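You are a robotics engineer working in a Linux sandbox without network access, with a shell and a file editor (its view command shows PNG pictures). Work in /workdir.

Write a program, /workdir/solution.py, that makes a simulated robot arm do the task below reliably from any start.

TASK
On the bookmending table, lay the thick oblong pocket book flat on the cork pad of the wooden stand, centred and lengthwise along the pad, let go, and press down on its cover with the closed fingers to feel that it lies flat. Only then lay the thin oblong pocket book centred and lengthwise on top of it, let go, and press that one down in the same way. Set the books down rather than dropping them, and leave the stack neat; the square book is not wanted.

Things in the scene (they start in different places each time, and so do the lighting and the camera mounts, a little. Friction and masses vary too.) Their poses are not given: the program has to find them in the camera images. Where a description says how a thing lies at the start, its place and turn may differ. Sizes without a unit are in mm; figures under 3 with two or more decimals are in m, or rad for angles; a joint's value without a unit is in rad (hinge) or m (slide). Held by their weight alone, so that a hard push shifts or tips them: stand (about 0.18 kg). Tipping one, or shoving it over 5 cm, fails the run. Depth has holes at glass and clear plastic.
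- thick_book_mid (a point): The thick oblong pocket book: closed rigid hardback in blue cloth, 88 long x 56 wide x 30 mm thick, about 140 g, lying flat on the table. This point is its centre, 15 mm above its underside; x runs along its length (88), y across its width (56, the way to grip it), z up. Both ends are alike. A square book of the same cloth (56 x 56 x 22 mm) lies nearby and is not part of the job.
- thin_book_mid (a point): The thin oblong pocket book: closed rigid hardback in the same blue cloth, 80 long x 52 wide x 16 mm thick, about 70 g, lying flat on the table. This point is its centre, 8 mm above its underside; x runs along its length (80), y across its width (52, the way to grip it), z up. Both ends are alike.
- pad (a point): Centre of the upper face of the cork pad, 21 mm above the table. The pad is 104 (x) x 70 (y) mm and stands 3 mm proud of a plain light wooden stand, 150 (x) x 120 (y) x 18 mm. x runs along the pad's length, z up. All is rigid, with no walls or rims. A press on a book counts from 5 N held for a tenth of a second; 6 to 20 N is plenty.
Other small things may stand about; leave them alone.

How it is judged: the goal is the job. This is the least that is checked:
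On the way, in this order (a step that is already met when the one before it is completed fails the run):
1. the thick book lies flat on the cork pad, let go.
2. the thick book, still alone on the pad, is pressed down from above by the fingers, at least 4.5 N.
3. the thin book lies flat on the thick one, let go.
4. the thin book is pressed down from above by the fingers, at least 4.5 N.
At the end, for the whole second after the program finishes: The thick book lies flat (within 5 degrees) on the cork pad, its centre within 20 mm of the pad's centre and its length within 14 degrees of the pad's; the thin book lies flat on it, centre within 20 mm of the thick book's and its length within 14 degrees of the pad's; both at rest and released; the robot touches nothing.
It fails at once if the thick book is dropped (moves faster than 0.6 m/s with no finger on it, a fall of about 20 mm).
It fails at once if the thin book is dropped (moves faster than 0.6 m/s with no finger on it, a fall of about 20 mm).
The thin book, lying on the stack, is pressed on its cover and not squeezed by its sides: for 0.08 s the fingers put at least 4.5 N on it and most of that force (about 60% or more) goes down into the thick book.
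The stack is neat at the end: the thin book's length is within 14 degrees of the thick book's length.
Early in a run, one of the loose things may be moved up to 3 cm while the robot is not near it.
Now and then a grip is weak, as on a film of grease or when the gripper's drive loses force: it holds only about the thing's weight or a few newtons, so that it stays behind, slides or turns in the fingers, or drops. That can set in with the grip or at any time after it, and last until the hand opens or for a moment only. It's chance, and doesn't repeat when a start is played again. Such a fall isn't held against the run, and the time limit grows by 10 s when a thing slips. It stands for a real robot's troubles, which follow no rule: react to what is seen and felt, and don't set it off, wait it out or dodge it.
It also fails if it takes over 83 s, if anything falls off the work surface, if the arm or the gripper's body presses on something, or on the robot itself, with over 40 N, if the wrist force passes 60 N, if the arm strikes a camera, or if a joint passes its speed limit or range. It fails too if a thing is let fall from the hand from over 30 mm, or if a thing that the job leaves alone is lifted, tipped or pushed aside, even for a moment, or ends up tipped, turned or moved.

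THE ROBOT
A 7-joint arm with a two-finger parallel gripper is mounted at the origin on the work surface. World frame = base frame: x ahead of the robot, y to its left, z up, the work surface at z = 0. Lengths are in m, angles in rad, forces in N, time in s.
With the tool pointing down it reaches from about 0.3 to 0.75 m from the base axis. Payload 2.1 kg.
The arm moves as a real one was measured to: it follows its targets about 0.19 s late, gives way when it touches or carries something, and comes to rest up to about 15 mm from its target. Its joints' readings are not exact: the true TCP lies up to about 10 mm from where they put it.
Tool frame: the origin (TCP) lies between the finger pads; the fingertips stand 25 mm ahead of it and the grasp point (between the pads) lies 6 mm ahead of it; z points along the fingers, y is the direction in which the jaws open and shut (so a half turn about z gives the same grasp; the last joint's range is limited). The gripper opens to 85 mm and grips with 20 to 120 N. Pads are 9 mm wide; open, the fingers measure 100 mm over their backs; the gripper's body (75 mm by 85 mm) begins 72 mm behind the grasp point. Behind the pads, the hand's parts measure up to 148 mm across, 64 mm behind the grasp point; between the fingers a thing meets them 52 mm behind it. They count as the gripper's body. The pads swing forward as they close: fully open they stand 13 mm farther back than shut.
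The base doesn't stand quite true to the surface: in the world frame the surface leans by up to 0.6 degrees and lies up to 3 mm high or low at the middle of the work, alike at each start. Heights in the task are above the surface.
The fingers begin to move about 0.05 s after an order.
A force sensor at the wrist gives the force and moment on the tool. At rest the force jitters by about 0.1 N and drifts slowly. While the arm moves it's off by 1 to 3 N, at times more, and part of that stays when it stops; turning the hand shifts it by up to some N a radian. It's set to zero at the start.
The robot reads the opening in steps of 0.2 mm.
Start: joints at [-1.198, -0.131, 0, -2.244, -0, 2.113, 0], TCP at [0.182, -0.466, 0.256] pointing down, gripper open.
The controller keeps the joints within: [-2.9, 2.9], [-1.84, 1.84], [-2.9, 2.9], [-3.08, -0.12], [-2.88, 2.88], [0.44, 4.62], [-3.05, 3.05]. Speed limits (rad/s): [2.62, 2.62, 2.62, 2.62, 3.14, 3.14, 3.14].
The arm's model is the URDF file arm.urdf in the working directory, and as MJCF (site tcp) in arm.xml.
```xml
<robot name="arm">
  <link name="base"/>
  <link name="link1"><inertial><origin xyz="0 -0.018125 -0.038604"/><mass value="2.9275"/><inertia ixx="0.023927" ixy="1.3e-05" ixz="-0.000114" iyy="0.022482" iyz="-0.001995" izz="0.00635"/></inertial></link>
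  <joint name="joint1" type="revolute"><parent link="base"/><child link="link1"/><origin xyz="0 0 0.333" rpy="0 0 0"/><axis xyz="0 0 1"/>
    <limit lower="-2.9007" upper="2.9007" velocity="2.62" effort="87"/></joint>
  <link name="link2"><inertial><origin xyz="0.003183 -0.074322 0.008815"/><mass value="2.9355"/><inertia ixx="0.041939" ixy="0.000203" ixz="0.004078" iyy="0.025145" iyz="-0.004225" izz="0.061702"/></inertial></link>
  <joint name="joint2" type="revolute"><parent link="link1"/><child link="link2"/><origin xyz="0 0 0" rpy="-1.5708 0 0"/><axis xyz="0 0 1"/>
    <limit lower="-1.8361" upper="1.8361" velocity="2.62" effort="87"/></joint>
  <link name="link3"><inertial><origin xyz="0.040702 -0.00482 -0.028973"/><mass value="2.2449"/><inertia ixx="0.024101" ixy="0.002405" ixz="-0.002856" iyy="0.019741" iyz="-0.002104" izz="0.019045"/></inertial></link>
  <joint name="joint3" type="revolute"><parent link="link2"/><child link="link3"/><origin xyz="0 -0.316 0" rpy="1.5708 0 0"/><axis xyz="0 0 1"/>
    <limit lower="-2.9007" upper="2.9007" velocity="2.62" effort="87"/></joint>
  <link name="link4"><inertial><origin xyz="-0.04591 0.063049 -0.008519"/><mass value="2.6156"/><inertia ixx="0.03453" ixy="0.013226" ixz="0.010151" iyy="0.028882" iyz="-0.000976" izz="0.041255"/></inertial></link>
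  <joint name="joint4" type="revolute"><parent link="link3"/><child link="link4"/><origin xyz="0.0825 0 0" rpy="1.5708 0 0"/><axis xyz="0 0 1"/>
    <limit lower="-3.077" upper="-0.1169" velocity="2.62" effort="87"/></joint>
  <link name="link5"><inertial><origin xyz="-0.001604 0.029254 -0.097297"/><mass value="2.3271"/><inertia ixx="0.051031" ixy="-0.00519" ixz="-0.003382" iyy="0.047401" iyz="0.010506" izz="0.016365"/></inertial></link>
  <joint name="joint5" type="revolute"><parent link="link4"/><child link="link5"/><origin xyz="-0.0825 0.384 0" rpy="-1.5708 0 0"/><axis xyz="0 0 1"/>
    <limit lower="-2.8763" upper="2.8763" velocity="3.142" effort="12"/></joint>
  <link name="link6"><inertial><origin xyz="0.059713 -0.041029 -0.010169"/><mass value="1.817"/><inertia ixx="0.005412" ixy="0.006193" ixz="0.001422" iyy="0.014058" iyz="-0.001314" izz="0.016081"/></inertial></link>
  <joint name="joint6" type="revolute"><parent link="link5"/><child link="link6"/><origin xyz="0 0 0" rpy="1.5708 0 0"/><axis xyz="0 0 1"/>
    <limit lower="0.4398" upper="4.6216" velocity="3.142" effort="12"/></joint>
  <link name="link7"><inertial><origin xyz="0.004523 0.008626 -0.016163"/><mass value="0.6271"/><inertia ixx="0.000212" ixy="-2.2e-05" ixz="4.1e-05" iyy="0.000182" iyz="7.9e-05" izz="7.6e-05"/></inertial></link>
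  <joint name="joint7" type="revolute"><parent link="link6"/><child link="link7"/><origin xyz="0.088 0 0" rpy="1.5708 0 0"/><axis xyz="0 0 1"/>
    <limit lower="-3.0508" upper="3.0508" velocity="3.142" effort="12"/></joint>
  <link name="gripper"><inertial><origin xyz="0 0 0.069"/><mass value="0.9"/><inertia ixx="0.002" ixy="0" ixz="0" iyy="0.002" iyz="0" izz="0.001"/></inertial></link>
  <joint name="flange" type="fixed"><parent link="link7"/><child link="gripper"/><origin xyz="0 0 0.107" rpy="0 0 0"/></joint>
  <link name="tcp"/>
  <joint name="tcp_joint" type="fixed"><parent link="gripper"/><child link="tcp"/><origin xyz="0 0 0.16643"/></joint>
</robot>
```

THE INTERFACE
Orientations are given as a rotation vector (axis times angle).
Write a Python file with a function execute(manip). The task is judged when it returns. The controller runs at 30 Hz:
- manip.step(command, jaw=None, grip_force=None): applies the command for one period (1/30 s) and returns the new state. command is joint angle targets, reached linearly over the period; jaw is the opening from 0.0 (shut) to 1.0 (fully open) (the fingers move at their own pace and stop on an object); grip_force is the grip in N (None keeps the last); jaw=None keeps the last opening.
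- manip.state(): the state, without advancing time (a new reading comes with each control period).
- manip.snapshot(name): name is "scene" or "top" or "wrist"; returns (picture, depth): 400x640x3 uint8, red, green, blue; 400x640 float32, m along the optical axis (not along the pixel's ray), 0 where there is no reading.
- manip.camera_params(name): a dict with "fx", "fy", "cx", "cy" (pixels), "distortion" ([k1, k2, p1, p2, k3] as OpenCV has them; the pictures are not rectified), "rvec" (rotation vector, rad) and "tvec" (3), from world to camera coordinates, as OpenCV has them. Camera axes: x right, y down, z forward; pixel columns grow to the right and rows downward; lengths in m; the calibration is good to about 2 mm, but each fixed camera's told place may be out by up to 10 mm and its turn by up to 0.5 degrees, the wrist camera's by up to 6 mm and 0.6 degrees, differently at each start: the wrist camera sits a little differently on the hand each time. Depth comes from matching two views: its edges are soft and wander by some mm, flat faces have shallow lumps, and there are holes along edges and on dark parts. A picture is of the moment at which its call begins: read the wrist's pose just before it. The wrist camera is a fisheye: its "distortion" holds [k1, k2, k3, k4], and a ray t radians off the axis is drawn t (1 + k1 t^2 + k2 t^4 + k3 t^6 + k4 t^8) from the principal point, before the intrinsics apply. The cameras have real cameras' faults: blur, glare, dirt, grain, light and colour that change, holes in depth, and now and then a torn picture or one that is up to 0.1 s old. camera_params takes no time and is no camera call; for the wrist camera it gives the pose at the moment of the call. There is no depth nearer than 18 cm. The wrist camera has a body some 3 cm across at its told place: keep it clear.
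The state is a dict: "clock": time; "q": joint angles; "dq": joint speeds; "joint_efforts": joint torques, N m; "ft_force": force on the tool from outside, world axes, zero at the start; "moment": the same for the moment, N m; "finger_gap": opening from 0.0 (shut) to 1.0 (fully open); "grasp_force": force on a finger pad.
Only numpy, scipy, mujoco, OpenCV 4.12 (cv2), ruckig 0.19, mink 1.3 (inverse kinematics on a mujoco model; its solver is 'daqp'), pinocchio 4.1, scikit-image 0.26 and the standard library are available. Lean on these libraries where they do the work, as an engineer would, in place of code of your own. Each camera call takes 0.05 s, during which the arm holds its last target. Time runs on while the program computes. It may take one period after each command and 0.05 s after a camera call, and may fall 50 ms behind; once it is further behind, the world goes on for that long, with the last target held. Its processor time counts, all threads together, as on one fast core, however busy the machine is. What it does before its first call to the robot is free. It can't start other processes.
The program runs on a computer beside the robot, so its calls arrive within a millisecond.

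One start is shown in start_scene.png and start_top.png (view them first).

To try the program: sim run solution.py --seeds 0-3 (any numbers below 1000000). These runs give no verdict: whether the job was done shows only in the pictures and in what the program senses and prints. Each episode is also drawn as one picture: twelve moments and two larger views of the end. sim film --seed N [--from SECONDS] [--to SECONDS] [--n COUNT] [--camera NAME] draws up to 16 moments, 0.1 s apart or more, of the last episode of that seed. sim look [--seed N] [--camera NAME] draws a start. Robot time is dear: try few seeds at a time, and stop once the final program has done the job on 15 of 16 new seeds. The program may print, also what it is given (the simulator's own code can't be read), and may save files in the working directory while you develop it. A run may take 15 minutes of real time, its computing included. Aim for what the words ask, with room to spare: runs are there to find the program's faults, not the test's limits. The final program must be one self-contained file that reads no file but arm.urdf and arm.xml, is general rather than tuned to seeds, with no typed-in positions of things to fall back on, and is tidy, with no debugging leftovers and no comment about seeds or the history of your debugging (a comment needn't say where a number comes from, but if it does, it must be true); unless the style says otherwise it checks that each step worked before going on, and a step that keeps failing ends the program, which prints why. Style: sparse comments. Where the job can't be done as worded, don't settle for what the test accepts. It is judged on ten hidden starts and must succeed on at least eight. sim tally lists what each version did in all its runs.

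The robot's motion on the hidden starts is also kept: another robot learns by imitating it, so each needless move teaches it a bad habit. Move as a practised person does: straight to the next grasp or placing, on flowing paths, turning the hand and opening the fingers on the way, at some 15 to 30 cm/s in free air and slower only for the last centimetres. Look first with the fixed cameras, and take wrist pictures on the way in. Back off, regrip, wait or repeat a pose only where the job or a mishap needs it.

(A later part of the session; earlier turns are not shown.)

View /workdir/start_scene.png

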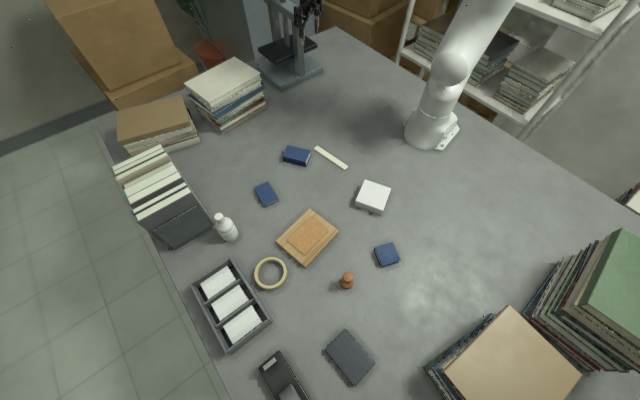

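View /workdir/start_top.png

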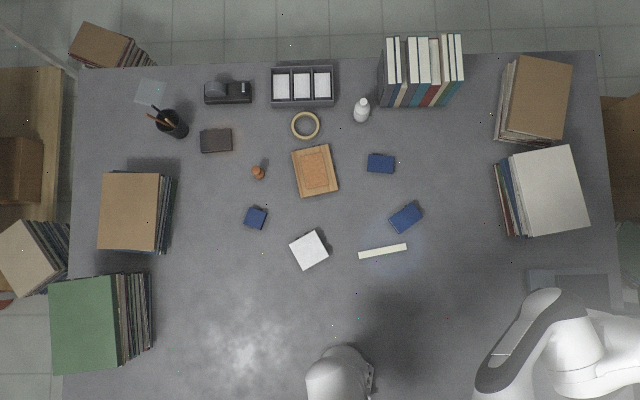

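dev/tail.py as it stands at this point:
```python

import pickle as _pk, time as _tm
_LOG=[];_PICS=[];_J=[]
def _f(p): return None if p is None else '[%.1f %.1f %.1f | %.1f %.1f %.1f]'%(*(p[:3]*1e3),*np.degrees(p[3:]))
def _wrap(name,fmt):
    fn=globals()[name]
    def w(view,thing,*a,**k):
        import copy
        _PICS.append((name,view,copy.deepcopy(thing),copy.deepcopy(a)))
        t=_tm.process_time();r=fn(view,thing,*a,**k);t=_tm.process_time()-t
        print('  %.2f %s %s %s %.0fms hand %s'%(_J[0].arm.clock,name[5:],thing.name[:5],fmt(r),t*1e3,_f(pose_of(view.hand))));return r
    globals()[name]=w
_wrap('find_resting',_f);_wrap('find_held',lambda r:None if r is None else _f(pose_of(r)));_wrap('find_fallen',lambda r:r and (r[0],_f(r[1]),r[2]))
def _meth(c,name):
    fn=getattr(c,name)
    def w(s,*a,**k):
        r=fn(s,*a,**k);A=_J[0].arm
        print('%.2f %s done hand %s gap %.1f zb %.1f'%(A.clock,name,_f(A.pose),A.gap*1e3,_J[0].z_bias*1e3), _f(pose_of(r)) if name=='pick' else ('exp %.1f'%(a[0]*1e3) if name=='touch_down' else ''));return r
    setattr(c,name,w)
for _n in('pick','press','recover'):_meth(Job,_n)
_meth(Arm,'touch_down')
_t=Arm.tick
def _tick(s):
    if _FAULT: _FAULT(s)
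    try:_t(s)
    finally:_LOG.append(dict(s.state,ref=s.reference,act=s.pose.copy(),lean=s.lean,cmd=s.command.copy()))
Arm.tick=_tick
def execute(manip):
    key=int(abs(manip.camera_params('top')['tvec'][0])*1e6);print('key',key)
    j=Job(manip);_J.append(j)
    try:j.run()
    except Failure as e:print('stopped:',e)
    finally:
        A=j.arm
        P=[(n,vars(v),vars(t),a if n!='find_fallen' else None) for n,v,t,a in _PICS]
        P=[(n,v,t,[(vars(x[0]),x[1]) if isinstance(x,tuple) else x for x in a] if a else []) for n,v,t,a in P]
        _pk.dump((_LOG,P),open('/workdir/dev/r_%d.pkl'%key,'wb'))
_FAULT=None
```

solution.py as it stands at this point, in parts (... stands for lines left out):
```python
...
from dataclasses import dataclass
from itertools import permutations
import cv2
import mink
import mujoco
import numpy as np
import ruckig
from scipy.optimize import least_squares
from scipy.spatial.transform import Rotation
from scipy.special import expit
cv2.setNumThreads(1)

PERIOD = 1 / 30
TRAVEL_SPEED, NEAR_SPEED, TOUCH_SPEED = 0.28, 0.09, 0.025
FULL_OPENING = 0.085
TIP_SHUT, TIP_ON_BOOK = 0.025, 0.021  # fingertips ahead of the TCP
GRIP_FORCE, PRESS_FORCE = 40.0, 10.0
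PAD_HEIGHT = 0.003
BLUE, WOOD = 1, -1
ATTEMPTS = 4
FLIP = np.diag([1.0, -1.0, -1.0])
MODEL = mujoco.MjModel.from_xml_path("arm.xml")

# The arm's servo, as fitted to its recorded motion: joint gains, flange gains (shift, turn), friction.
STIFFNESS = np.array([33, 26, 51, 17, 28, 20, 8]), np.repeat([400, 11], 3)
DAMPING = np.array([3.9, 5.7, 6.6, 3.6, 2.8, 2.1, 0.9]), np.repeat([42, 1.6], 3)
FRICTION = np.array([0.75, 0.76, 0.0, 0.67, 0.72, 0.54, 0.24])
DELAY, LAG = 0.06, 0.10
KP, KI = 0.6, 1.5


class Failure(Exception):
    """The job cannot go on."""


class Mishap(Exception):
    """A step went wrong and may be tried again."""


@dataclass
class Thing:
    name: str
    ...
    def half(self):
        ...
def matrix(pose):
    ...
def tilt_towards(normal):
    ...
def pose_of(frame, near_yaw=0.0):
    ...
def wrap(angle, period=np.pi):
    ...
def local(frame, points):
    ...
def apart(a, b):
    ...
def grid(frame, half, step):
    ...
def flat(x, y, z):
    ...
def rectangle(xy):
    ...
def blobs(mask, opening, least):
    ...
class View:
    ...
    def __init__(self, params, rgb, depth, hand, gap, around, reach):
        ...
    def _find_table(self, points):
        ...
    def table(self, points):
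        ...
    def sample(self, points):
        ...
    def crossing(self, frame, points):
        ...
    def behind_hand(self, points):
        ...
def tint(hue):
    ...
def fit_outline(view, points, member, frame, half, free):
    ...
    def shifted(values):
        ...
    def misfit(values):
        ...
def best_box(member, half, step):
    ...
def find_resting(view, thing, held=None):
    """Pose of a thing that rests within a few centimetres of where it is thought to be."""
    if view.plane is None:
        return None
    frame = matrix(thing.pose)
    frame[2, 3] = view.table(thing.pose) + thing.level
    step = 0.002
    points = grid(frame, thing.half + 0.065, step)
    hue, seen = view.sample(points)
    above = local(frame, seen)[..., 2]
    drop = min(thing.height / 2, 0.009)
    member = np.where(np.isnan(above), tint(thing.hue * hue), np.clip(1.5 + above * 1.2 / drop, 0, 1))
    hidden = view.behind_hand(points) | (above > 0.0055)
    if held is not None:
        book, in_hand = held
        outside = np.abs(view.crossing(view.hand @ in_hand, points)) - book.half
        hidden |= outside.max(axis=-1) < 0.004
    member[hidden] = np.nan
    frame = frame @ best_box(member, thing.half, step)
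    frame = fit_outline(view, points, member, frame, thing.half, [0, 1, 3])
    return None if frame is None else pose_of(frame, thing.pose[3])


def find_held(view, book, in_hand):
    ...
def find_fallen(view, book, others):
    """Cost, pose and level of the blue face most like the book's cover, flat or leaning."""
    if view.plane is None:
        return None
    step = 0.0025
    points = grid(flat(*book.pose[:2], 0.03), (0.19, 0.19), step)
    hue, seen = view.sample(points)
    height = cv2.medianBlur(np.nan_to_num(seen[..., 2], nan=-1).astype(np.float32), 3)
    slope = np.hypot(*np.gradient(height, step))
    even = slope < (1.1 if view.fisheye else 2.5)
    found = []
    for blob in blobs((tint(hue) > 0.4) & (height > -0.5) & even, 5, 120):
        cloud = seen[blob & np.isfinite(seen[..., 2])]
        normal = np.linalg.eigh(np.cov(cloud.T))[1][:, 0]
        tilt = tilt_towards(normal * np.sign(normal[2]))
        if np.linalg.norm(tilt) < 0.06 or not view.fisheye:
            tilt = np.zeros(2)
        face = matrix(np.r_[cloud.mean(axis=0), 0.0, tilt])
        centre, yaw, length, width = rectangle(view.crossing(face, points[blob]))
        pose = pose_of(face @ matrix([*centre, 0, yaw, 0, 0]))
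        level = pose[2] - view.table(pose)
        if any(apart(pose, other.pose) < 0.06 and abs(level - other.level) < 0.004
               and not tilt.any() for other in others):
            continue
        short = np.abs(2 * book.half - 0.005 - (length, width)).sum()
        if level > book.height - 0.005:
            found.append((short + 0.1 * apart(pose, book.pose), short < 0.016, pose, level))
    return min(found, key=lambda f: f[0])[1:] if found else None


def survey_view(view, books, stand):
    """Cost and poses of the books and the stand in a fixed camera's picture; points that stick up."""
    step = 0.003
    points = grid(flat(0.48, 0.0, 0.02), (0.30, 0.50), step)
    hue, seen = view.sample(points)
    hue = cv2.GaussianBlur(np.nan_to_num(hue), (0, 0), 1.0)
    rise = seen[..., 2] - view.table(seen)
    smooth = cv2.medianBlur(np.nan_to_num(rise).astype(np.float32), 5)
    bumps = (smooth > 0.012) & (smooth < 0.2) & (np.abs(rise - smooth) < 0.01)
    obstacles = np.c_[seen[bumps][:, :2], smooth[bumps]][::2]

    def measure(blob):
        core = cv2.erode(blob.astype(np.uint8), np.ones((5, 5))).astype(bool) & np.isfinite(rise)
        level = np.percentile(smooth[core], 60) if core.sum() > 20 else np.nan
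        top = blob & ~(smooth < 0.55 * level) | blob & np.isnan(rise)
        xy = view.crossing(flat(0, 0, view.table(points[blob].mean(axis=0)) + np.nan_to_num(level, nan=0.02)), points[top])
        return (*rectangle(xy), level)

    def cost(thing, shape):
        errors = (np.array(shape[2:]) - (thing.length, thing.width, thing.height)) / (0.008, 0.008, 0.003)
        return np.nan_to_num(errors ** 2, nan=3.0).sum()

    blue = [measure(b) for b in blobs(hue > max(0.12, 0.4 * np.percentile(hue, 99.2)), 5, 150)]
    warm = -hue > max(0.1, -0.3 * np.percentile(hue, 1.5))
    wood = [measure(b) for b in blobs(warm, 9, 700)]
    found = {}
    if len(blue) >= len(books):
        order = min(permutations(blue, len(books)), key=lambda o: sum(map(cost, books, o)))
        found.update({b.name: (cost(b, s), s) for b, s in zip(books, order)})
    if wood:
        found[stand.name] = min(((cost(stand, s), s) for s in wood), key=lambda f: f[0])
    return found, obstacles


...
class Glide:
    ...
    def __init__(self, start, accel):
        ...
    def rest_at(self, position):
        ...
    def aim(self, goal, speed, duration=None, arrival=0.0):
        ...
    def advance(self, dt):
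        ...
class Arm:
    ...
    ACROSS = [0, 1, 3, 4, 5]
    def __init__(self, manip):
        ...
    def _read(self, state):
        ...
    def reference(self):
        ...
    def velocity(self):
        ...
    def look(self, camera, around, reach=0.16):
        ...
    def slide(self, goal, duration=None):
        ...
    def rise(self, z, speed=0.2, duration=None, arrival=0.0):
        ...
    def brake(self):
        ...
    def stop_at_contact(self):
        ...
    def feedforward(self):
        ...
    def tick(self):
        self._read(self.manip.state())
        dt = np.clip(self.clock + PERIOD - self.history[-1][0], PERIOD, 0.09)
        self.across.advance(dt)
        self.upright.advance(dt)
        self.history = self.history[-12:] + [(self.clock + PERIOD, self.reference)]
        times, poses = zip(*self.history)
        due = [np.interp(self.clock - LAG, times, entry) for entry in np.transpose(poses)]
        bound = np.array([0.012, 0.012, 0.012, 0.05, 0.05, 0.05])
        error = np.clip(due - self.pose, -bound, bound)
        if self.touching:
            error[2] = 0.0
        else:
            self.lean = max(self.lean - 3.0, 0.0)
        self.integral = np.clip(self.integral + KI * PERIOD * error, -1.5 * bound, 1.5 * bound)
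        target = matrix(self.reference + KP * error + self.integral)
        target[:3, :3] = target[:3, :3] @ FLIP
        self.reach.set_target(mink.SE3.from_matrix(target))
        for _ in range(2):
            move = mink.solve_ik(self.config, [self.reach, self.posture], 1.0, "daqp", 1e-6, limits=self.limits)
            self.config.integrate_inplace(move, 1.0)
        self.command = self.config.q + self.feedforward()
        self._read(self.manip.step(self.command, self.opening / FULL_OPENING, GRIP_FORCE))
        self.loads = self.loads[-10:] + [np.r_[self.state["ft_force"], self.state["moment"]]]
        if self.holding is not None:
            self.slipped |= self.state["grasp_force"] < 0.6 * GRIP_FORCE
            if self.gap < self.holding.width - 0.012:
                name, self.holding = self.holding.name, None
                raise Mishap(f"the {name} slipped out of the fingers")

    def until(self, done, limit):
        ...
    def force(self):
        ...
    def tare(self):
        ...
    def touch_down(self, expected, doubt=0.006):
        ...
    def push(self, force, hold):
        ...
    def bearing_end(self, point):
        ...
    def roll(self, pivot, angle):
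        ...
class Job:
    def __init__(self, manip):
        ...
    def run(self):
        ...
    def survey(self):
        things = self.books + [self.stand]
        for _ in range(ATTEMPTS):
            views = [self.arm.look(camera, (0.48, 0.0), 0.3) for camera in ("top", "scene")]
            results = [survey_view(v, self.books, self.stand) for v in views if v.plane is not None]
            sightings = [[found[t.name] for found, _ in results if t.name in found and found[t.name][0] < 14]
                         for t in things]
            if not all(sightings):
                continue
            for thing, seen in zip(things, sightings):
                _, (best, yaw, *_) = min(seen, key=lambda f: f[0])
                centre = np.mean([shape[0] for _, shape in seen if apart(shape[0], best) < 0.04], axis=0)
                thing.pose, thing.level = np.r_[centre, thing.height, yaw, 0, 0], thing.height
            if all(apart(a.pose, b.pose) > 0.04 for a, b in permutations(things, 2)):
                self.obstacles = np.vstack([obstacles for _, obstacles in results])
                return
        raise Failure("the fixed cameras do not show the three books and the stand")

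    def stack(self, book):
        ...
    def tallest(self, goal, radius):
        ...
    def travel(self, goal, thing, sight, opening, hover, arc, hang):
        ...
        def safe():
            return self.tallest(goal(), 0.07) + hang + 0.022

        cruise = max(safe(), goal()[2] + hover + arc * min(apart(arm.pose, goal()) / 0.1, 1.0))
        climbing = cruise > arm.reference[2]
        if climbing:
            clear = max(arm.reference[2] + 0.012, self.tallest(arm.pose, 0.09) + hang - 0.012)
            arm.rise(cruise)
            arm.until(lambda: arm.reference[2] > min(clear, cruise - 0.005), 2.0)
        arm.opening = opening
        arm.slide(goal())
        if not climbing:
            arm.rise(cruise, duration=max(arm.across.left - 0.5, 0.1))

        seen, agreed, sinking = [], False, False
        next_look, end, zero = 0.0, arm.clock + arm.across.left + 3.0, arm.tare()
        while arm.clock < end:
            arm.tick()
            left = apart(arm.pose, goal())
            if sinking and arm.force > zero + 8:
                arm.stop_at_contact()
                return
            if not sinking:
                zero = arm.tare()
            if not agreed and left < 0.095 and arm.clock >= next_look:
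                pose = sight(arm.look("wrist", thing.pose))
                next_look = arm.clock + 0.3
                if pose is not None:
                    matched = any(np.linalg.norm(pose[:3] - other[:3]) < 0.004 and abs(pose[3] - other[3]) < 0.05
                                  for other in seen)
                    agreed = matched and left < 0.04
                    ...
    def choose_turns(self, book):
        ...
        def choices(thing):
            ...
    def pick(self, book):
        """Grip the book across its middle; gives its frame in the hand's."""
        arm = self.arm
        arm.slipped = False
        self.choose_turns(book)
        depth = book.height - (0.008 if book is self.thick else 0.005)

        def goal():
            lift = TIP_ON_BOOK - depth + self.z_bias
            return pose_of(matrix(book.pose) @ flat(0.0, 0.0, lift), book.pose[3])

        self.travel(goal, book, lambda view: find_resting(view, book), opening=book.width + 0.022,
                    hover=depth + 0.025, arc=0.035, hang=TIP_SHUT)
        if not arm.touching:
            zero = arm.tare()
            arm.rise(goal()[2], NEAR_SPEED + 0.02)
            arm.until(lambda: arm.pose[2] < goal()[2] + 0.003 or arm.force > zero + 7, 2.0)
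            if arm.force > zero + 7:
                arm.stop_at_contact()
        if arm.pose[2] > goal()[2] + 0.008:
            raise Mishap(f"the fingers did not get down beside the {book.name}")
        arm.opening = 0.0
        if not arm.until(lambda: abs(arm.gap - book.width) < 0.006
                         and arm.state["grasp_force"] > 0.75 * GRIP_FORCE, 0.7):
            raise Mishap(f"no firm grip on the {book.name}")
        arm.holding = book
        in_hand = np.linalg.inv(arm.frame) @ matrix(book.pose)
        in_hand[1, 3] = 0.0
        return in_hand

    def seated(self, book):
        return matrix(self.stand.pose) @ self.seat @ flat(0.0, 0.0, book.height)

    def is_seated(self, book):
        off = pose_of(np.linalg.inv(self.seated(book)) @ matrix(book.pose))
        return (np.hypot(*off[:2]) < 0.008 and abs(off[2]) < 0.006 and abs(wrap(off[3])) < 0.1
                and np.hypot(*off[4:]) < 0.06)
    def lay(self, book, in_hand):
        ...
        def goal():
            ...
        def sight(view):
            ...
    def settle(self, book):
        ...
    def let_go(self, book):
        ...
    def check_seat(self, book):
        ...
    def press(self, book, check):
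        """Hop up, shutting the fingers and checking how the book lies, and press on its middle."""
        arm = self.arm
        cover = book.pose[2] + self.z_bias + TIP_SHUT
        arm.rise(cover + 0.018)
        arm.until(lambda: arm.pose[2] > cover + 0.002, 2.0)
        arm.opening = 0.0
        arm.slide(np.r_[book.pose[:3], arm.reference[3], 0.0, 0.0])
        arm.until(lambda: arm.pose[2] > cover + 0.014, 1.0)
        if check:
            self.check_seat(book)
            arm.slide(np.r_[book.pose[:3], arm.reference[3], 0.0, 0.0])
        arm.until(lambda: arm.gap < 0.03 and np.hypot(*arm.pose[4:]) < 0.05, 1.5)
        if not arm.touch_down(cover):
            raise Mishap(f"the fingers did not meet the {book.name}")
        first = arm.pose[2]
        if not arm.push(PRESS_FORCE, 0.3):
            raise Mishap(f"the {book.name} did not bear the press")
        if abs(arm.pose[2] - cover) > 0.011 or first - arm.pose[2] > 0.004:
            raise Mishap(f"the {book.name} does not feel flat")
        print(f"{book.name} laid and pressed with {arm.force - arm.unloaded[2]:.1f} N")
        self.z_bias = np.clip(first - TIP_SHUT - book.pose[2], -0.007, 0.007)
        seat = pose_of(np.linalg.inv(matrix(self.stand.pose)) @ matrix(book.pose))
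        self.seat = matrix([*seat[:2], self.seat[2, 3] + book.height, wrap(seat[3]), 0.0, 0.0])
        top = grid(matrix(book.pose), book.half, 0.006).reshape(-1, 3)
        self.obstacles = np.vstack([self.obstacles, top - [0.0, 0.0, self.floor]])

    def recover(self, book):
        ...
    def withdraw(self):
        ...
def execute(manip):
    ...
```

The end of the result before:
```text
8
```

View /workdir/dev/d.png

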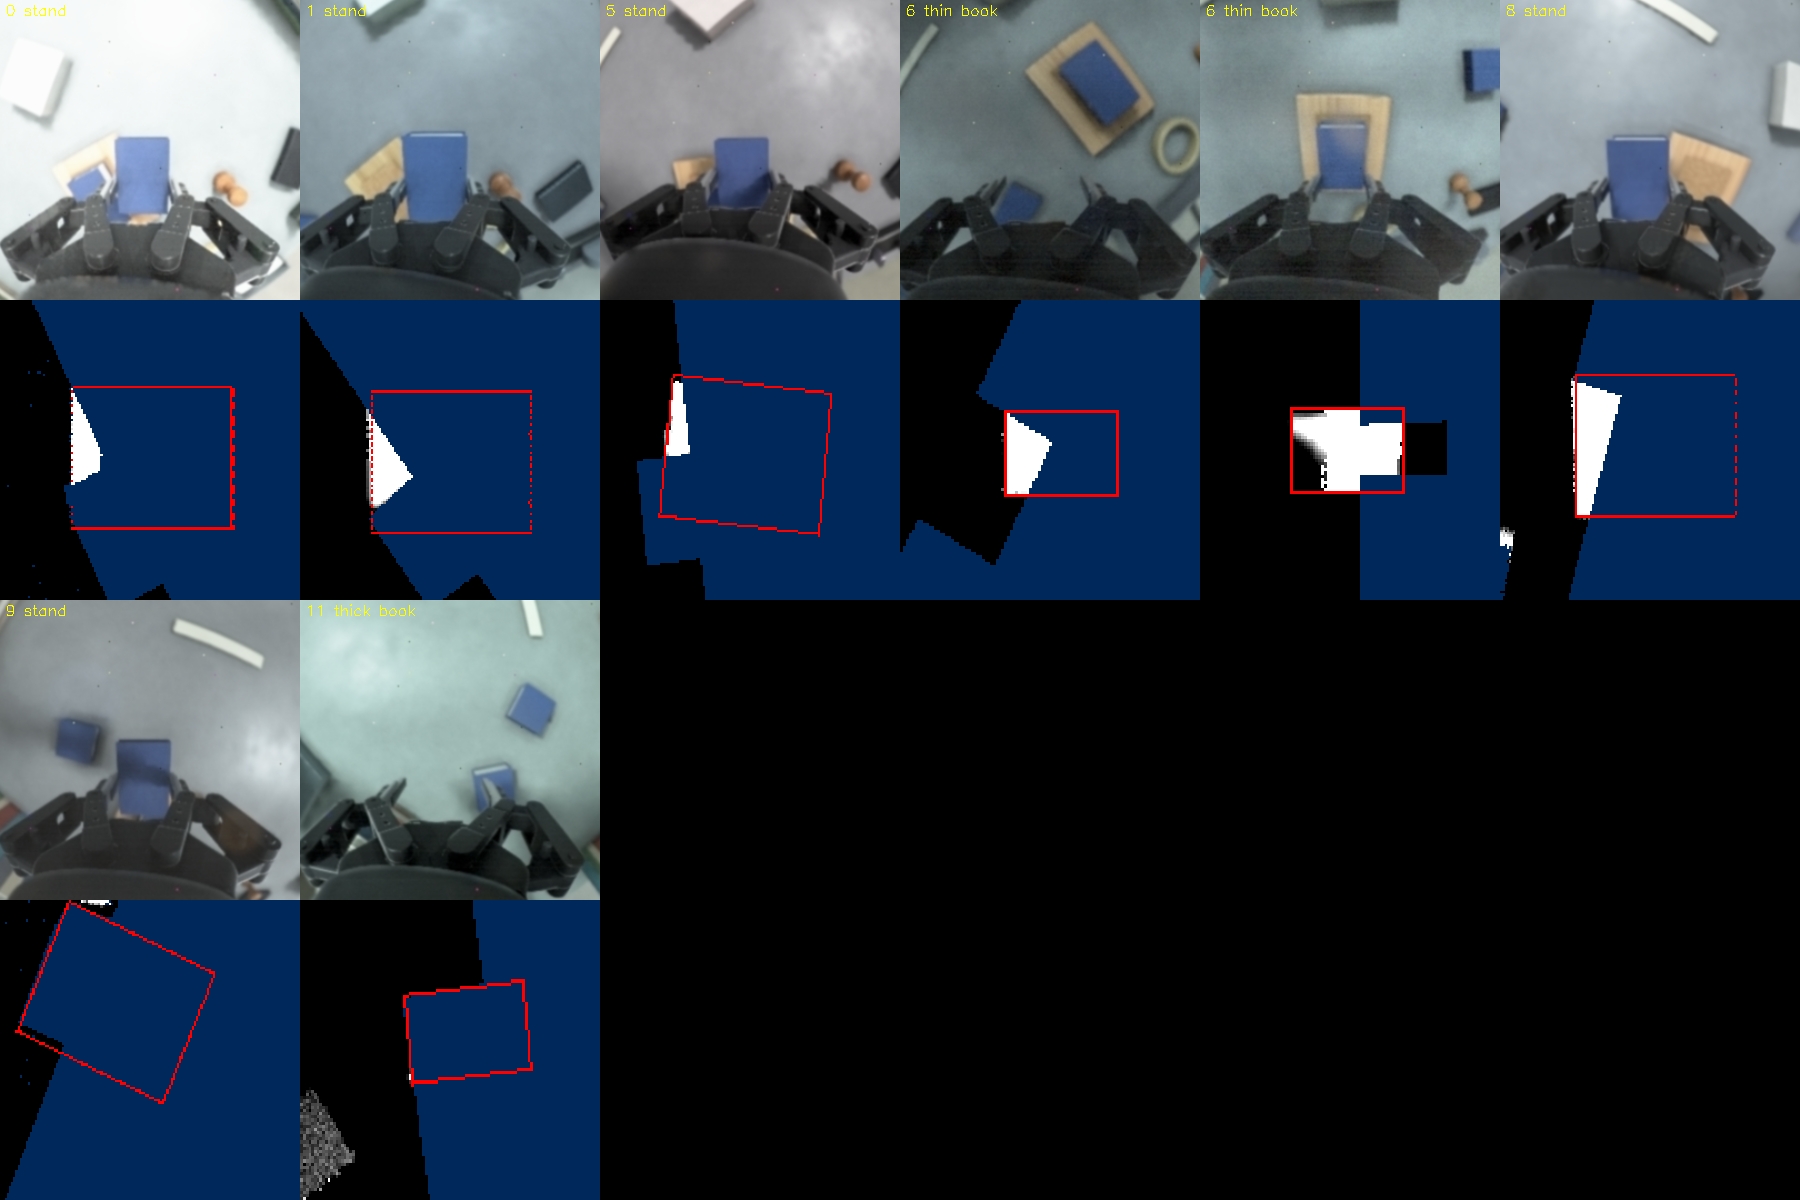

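```bash
cd /workdir; cat > dev/p6.py <<'E'
s=open('solution.py').read()
def rep(a,b):
    global s
    assert s.count(a)==1,(s.count(a),a);s=s.replace(a,b)
def span(a,b,new):
    global s
    i=s.index(a);j=s.index(b,i);s=s[:i]+new+s[j:]
rep("class Mishap(Exception)","class Mishap(Failure)")
rep("0.76, 0.0, 0.67","0.76, 0.62, 0.67")
rep("PAD_HEIGHT = 0.003\n","PAD_HEIGHT = 0.003\nSEARCH_MIDDLE, SEARCH_HALF = (0.48, 0.0), (0.30, 0.50)  # the table within the arm's reach\n")
rep("grid(flat(0.48, 0.0, 0.02), (0.30, 0.50), step)","grid(flat(*SEARCH_MIDDLE, 0.02), SEARCH_HALF, step)")
rep("self.arm.look(camera, (0.48, 0.0), 0.3)","self.arm.look(camera, SEARCH_MIDDLE, min(SEARCH_HALF))")
rep('''    return None if frame is None else pose_of(frame, thing.pose[3])
''','''    if frame is None or apart(frame[:2, 3], thing.pose) > 0.07:
        return None
    return pose_of(frame, thing.pose[3])
''')
rep('"""Cost, pose and level of the blue face most like the book\'s cover, flat or leaning."""','"""The blue face, flat or leaning, most like the book\'s cover: (seen whole, pose, level)."""')
rep('''        xy = view.crossing(flat(0, 0, view.table(points[blob].mean(axis=0)) + np.nan_to_num(level, nan=0.02)), points[top])
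        return (*rectangle(xy), level)
''','''        z = view.table(points[blob].mean(axis=0)) + np.nan_to_num(level, nan=0.02)
        return (*rectangle(view.crossing(flat(0, 0, z), points[top])), level)
''')
rep("top = blob & ~(smooth < 0.55 * level) | blob & np.isnan(rise)","top = blob & (~(smooth < 0.55 * level) | np.isnan(rise))")
rep('''        self.command = self.config.q + self.feedforward()
        self._read(self.manip.step(self.command,''','''        command = self.config.q + self.feedforward()
        self._read(self.manip.step(command,''')
rep('''            move = mink.solve_ik(self.config, [self.reach, self.posture], 1.0, "daqp", 1e-6, limits=self.limits)
''','''            move = mink.solve_ik(self.config, [self.reach, self.posture], 1.0, "daqp", 1e-6,
                                 limits=self.limits)
''')
rep('''                    matched = any(np.linalg.norm(pose[:3] - other[:3]) < 0.004 and abs(pose[3] - other[3]) < 0.05
                                  for other in seen)
''','''                    matched = any(np.linalg.norm(pose[:3] - other[:3]) < 0.004
                                  and abs(pose[3] - other[3]) < 0.05 for other in seen)
''')
span('''        arm.opening = 0.0
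        if not arm.until(lambda: abs(arm.gap''','''        in_hand = np.linalg.inv(arm.frame)''','''        if not self.grip(book):
            print(f"no firm grip on the {book.name}: gripping again")
            self.let_go(book)
            if not self.grip(book):
                raise Mishap(f"no firm grip on the {book.name}")
        arm.holding = book
''')
rep('''    def seated(self, book):
''','''    def grip(self, book):
        arm = self.arm
        arm.opening = 0.0
        return arm.until(lambda: abs(arm.gap - book.width) < 0.006
                         and arm.state["grasp_force"] > 0.75 * GRIP_FORCE, 0.6)

    def seated(self, book):
''')
rep('''        arm.rise(cover + 0.018)
''','''        apex = cover + 0.018 + max(-self.z_bias, 0.0)  # far enough for the wrist camera's depth
        arm.rise(apex)
''')
rep("arm.pose[2] > cover + 0.014, 1.0","arm.pose[2] > apex - 0.004, 1.0")
rep('''        print(f"{book.name} laid and pressed with {arm.force - arm.unloaded[2]:.1f} N")
''','')
rep('''        self.seat = matrix([*seat[:2]''','''        print(f"{book.name} pressed with {arm.force - arm.unloaded[2]:.1f} N; it lies "
              f"{1000 * np.hypot(*seat[:2]):.0f} mm and {abs(np.degrees(wrap(seat[3]))):.0f} deg off the pad")
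        self.seat = matrix([*seat[:2]''')
open('solution.py','w').write(s)
E
python3 dev/p6.py; sed -i 's/,cmd=s.command.copy()//' dev/tail.py; awk 'length>112{print FILENAME":"FNR": "length}' solution.py; sim run solution.py --seeds 100-103
```

```text
seed 100: ran (20.55 s)
  peaks (forces smoothed over 0.04 s; joint_speed as a share of its limit): {'wrist_N': 9.67, 'joint_speed': 0.45}
  printed:
    thick book pressed with 9.0 N; it lies 0 mm and 0 deg off the pad
    thin book pressed with 9.1 N; it lies 3 mm and 1 deg off the pad
seed 101: ran (19.12 s)
  peaks (forces smoothed over 0.04 s; joint_speed as a share of its limit): {'wrist_N': 10.13, 'joint_speed': 0.44}
  printed:
    thick book pressed with 9.9 N; it lies 1 mm and 1 deg off the pad
    thin book pressed with 9.9 N; it lies 1 mm and 2 deg off the pad
seed 102: ran (18.8 s)
  peaks (forces smoothed over 0.04 s; joint_speed as a share of its limit): {'wrist_N': 9.66, 'joint_speed': 0.43}
  printed:
    thick book pressed with 9.3 N; it lies 1 mm and 1 deg off the pad
    thin book pressed with 9.8 N; it lies 0 mm and 2 deg off the pad
seed 103: ran (19.22 s)
  peaks (forces smoothed over 0.04 s; joint_speed as a share of its limit): {'wrist_N': 10.02, 'joint_speed': 0.3}
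  printed:
    thick book pressed with 9.8 N; it lies 1 mm and 0 deg off the pad
    thin book pressed with 9.5 N; it lies 2 mm and 1 deg off the pad
seed 100 drawn, picture: /workdir/pics/film_31_100.png
seed 101 drawn, picture: /workdir/pics/film_31_101.png
seed 102 drawn, picture: /workdir/pics/film_31_102.png
seed 103 drawn, picture: /workdir/pics/film_31_103.png
4 run
```

View /workdir/pics/film_31_100.png

```bash
cd /workdir; sim run solution.py --seeds 104-109
```

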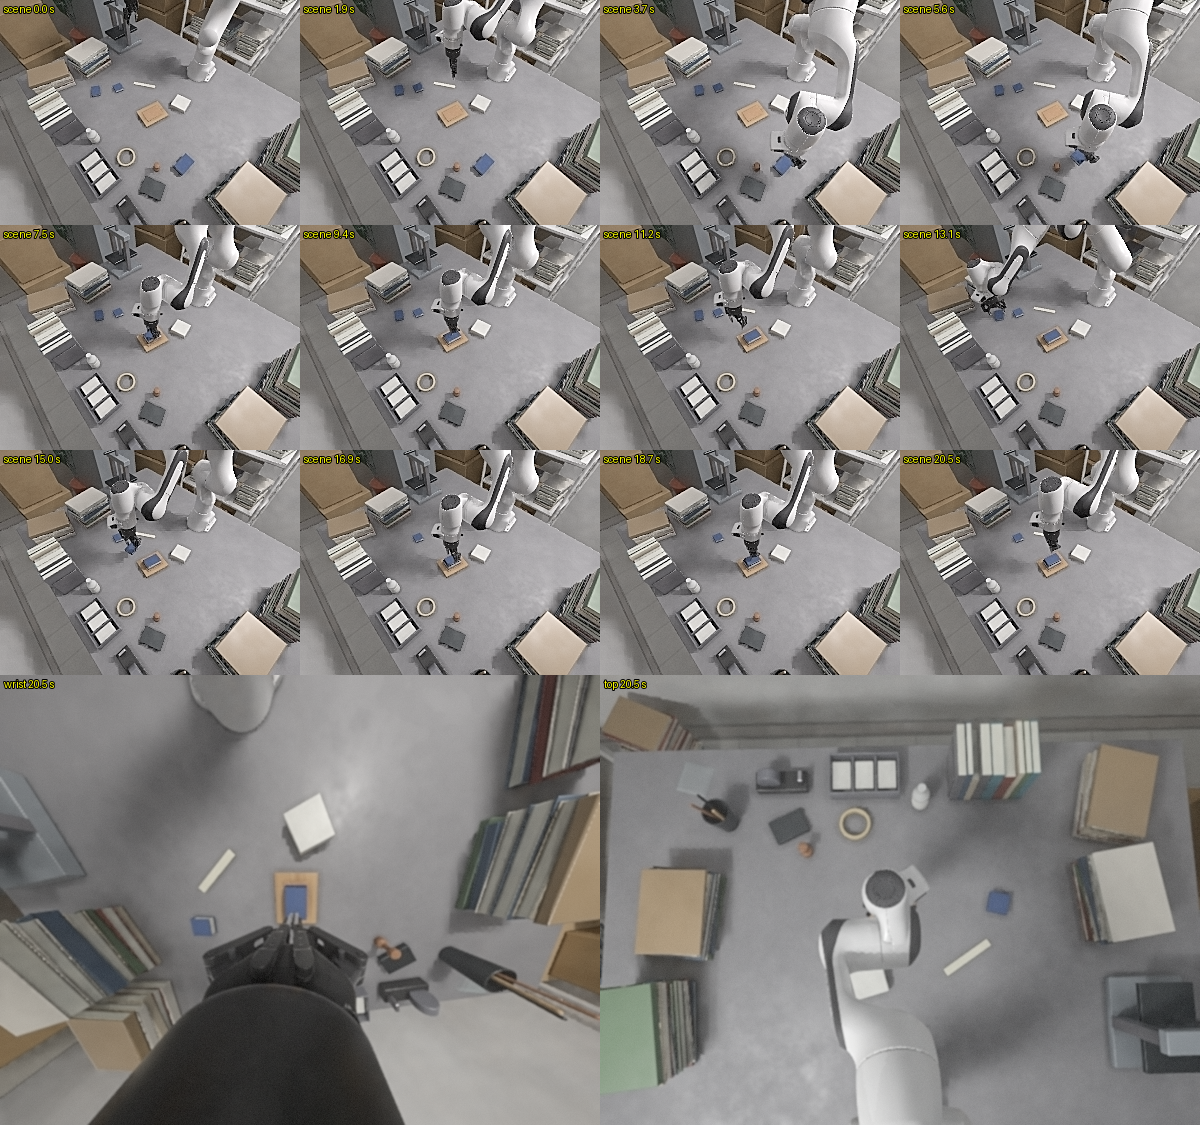

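```text
seed 104: ran (17.55 s)
  peaks (forces smoothed over 0.04 s; joint_speed as a share of its limit): {'wrist_N': 9.78, 'joint_speed': 0.56}
  printed:
    thick book pressed with 9.8 N; it lies 3 mm and 1 deg off the pad
    thin book pressed with 9.9 N; it lies 1 mm and 1 deg off the pad
seed 105: ran (18.97 s)
  peaks (forces smoothed over 0.04 s; joint_speed as a share of its limit): {'wrist_N': 9.81, 'joint_speed': 0.58}
  printed:
    thick book pressed with 9.7 N; it lies 2 mm and 1 deg off the pad
    thin book pressed with 9.8 N; it lies 2 mm and 1 deg off the pad
seed 106: ran (17.23 s)
  peaks (forces smoothed over 0.04 s; joint_speed as a share of its limit): {'wrist_N': 10.25, 'joint_speed': 0.45}
  printed:
    thick book pressed with 9.9 N; it lies 1 mm and 0 deg off the pad
    thin book pressed with 9.7 N; it lies 1 mm and 0 deg off the pad
seed 107: ran (20.82 s)
  peaks (forces smoothed over 0.04 s; joint_speed as a share of its limit): {'wrist_N': 9.84, 'joint_speed': 0.4}
  printed:
    thick book pressed with 9.9 N; it lies 2 mm and 0 deg off the pad
    thin book pressed with 9.7 N; it lies 2 mm and 1 deg off the pad
seed 108: ran (19.25 s)
  peaks (forces smoothed over 0.04 s; joint_speed as a share of its limit): {'wrist_N': 9.33, 'joint_speed': 0.3}
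  printed:
    thick book pressed with 9.4 N; it lies 1 mm and 2 deg off the pad
    thin book pressed with 9.5 N; it lies 1 mm and 1 deg off the pad
seed 109: ran (20.98 s)
  peaks (forces smoothed over 0.04 s; joint_speed as a share of its limit): {'wrist_N': 9.93, 'joint_speed': 0.39}
  printed:
    thick book pressed with 9.9 N; it lies 2 mm and 0 deg off the pad
    thin book pressed with 9.6 N; it lies 0 mm and 0 deg off the pad
seed 104 drawn, picture: /workdir/pics/film_37_104.png
seed 105 drawn, picture: /workdir/pics/film_37_105.png
seed 106 drawn, picture: /workdir/pics/film_37_106.png
seed 107 drawn, picture: /workdir/pics/film_37_107.png
seed 108 drawn, picture: /workdir/pics/film_37_108.png
seed 109 drawn, picture: /workdir/pics/film_37_109.png
6 run
```

```bash
cd /workdir; sim run solution.py --seeds 110-115; python3 - <<'E'
import cv2,glob,numpy as np
T=[];B=[]
for s in range(100,116):
    im=cv2.imread(glob.glob(f'pics/film_*_{s}.png')[0])
    t=cv2.resize(im[850:950,247:347],(240,240),interpolation=cv2.INTER_CUBIC);cv2.putText(t,str(s),(4,18),0,.6,(0,255,255),2);T.append(t)
    a=im[60:215,70:230];b=im[510:665,970:1130]
    B.append(cv2.resize(np.hstack([a,b]),(480,232),interpolation=cv2.INTER_CUBIC))
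cv2.imwrite('dev/d.png',np.vstack([np.hstack(T[:8]),np.hstack(T[8:])]+[np.hstack(B[i:i+4]) for i in range(0,16,4)]))
E
sim tally
```

View /workdir/dev/d.png

```text
seed 110: ran (19.12 s)
  peaks (forces smoothed over 0.04 s; joint_speed as a share of its limit): {'wrist_N': 9.71, 'joint_speed': 0.57}
  printed:
    thick book pressed with 9.6 N; it lies 1 mm and 1 deg off the pad
    thin book pressed with 9.3 N; it lies 3 mm and 1 deg off the pad
seed 111: ran (19.1 s)
  peaks (forces smoothed over 0.04 s; joint_speed as a share of its limit): {'wrist_N': 10.19, 'joint_speed': 0.53}
  printed:
    thick book pressed with 10.1 N; it lies 1 mm and 1 deg off the pad
    thin book pressed with 9.8 N; it lies 2 mm and 2 deg off the pad
seed 112: ran (19.25 s)
  peaks (forces smoothed over 0.04 s; joint_speed as a share of its limit): {'wrist_N': 9.55, 'joint_speed': 0.36}
  printed:
    thick book pressed with 10.0 N; it lies 1 mm and 0 deg off the pad
    thin book pressed with 9.8 N; it lies 1 mm and 1 deg off the pad
seed 113: ran (19.2 s)
  peaks (forces smoothed over 0.04 s; joint_speed as a share of its limit): {'wrist_N': 9.25, 'joint_speed': 0.33}
  printed:
    thick book pressed with 9.3 N; it lies 2 mm and 2 deg off the pad
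    thin book pressed with 9.2 N; it lies 3 mm and 2 deg off the pad
seed 114: ran (18.63 s)
  peaks (forces smoothed over 0.04 s; joint_speed as a share of its limit): {'wrist_N': 10.32, 'joint_speed': 0.45}
  printed:
    thick book pressed with 9.8 N; it lies 2 mm and 0 deg off the pad
    thin book pressed with 9.9 N; it lies 1 mm and 0 deg off the pad
seed 115: ran (20.0 s)
  peaks (forces smoothed over 0.04 s; joint_speed as a share of its limit): {'wrist_N': 10.41, 'joint_speed': 0.32}
  printed:
    thick book pressed with 8.9 N; it lies 4 mm and 0 deg off the pad
    thin book pressed with 10.0 N; it lies 4 mm and 1 deg off the pad
seed 110 drawn, picture: /workdir/pics/film_43_110.png
seed 111 drawn, picture: /workdir/pics/film_43_111.png
seed 112 drawn, picture: /workdir/pics/film_43_112.png
seed 113 drawn, picture: /workdir/pics/film_43_113.png
seed 114 drawn, picture: /workdir/pics/film_43_114.png
seed 115 drawn, picture: /workdir/pics/film_43_115.png
6 run
version 1, dev/cap.py: 2 runs, on seeds 0-1; peak wrist force 0 N, highest fall 0 mm, largest shift of a thing to be left alone 0 mm
version 2, dev/cap.py: 10 runs, on seeds 2-11; peak wrist force 0 N, highest fall 0 mm, largest shift of a thing to be left alone 0 mm
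version 3, dev/ex.py: 1 runs, on seeds 1; peak wrist force 12 N, highest fall 0 mm, largest shift of a thing to be left alone 0 mm
version 4, dev/run.py: 2 runs, on seeds 0-1; peak wrist force 22 N, highest fall 4 mm, largest shift of a thing to be left alone 0 mm
version 5, dev/run.py: 2 runs, on seeds 0,2; peak wrist force 11 N, highest fall 4 mm, largest shift of a thing to be left alone 0 mm
version 6, dev/run.py: 4 runs, on seeds 3-6; peak wrist force 10 N, highest fall 0 mm, largest shift of a thing to be left alone 0 mm
version 7, dev/run.py: 1 runs, on seeds 6; peak wrist force 10 N, highest fall 0 mm, largest shift of a thing to be left alone 0 mm
version 8, dev/run.py: 3 runs, on seeds 7-9; peak wrist force 10 N, highest fall 0 mm, largest shift of a thing to be left alone 0 mm
version 9, dev/run.py: 1 runs, on seeds 10; peak wrist force 10 N, highest fall 20 mm, largest shift of a thing to be left alone 0 mm
version 10, dev/run.py: 1 runs, on seeds 11; peak wrist force 10 N, highest fall 18 mm, largest shift of a thing to be left alone 0 mm
version 11, solution.py as it stands: 16 runs, on seeds 100-115; peak wrist force 10 N, highest fall 0 mm, largest shift of a thing to be left alone 0 mm
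```

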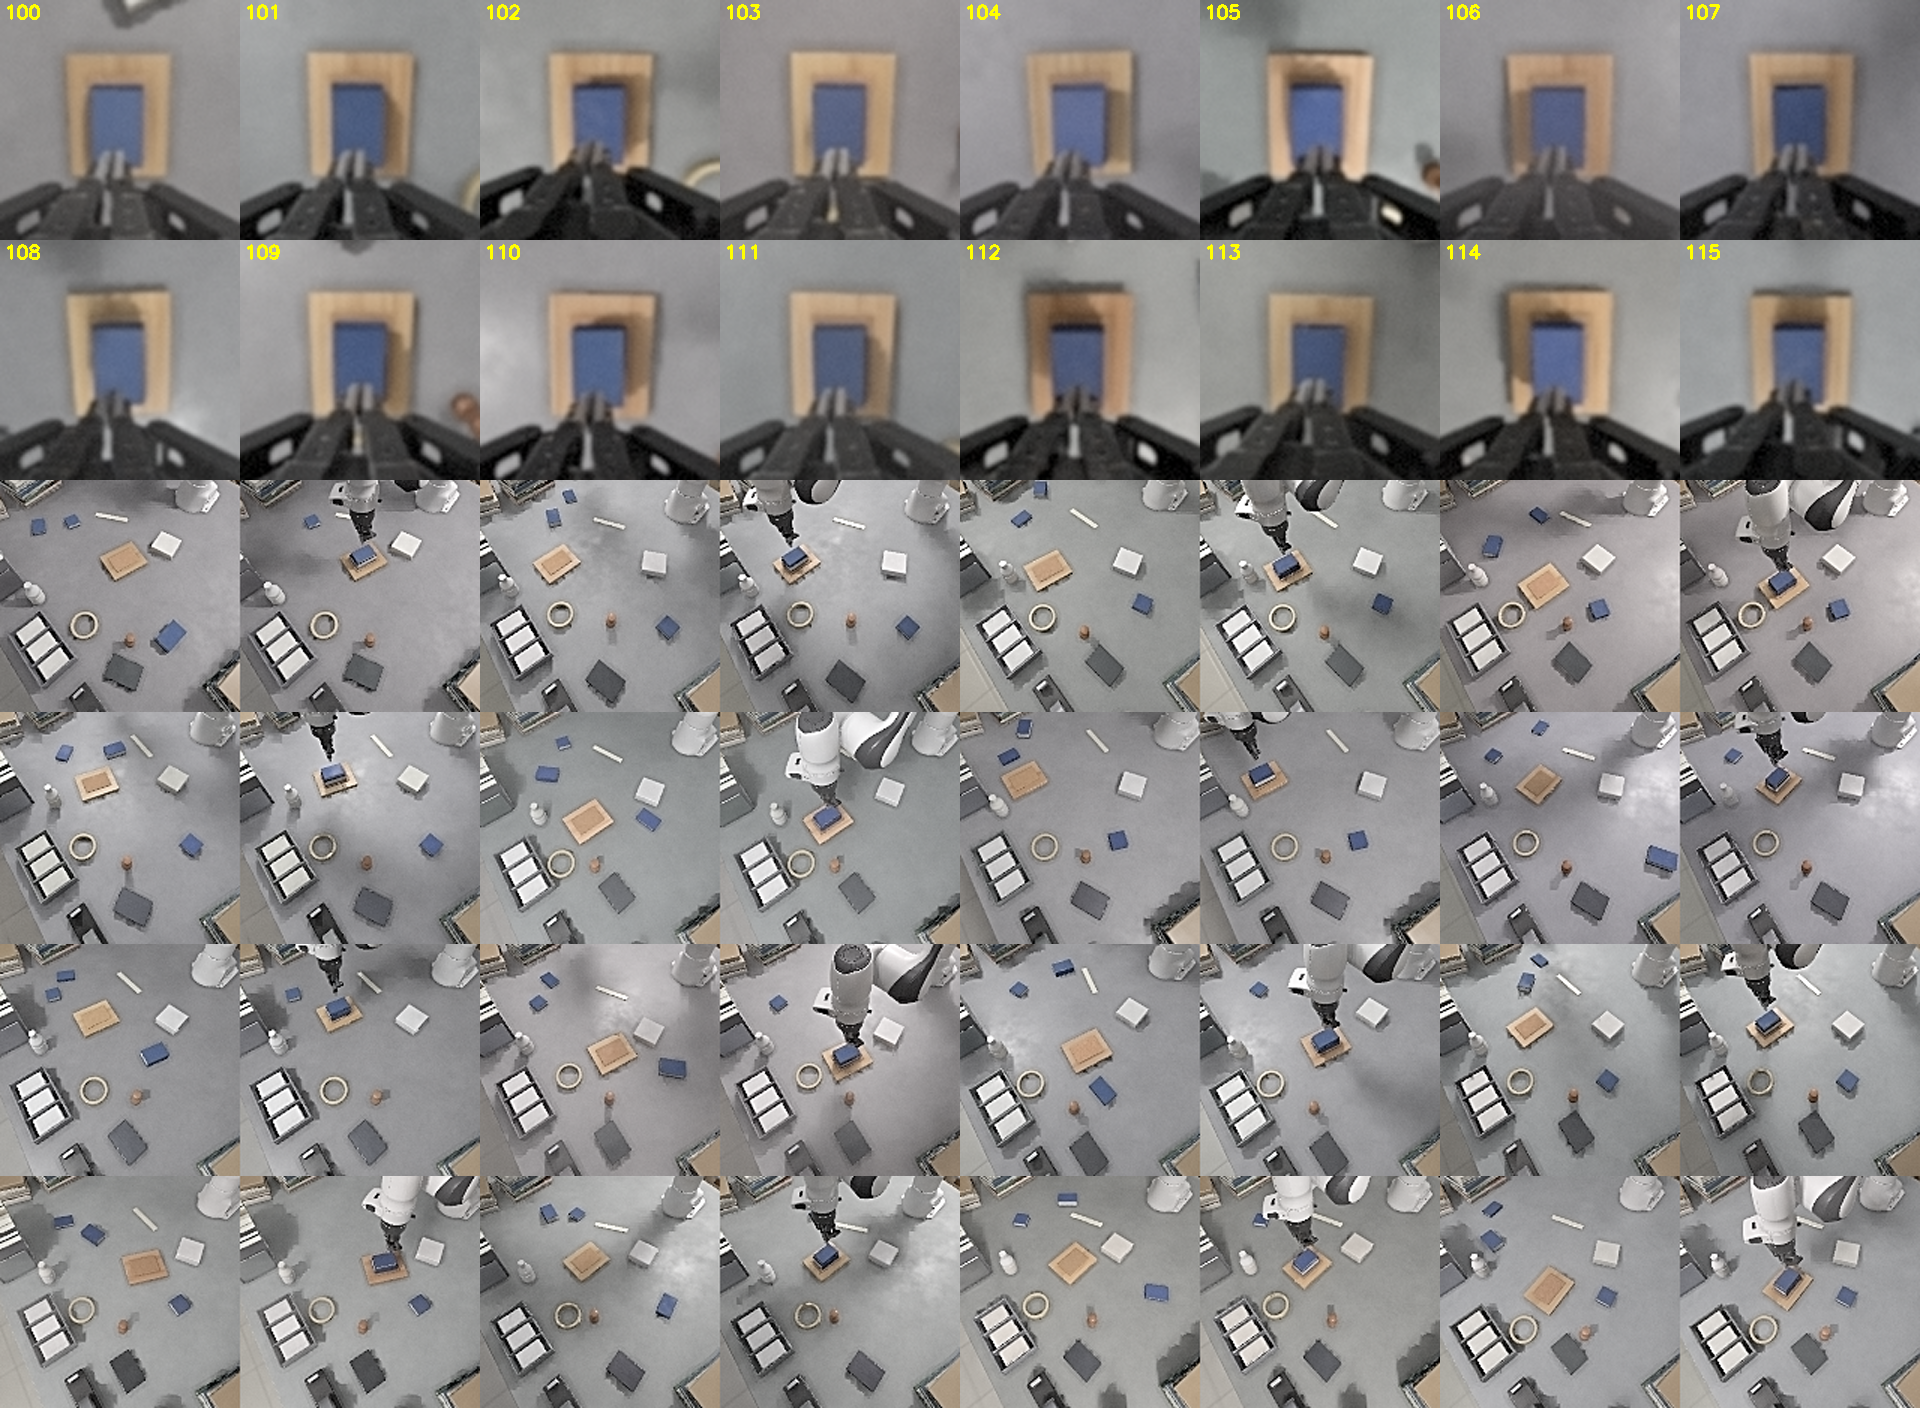

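```bash
cd /workdir; python3 -m py_compile solution.py && wc -l solution.py; grep -n '#' solution.py; grep -niE 'seed|debug|pickle|open\(' solution.py; rm -rf __pycache__; sim tally | tail -1
```

```text
847 solution.py
23:TIP_SHUT, TIP_ON_BOOK = 0.025, 0.021  # fingertips ahead of the TCP
26:SEARCH_MIDDLE, SEARCH_HALF = (0.48, 0.0), (0.30, 0.50)  # the table within the arm's reach
32:# The arm's servo, as fitted to its recorded motion: joint gains, flange gains (shift, turn), friction.
56:    level: float = None  # of the upper face above the table
63:# ---------------------------------------------------------------- geometry
123:# ---------------------------------------------------------------- seeing
272:    member[view.crossing(view.hand, points)[..., 0] > -0.014] = np.nan  # the pads take on the blue
342:# ---------------------------------------------------------------- moving
398:        self.lean, self.touching = 0.0, False  # lean: downward force, N
451:        tcp[:, 2] = 0.0  # the posture task holds the third joint still
551:# ---------------------------------------------------------------- the job
562:        self.seat = flat(0.0, 0.0, PAD_HEIGHT)  # where the next book goes, in the stand's frame
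563:        self.floor = 0.0  # the table's height as the wrist camera last saw it
564:        self.z_bias = 0.0  # height as felt, less height as the wrist camera sees it
656:                    # An old picture puts the thing too far ahead along the hand's way.
784:        apex = cover + 0.018 + max(-self.z_bias, 0.0)  # far enough for the wrist camera's depth
version 11, solution.py as it stands: 16 runs, on seeds 100-115; peak wrist force 10 N, highest fall 0 mm, largest shift of a thing to be left alone 0 mm
```

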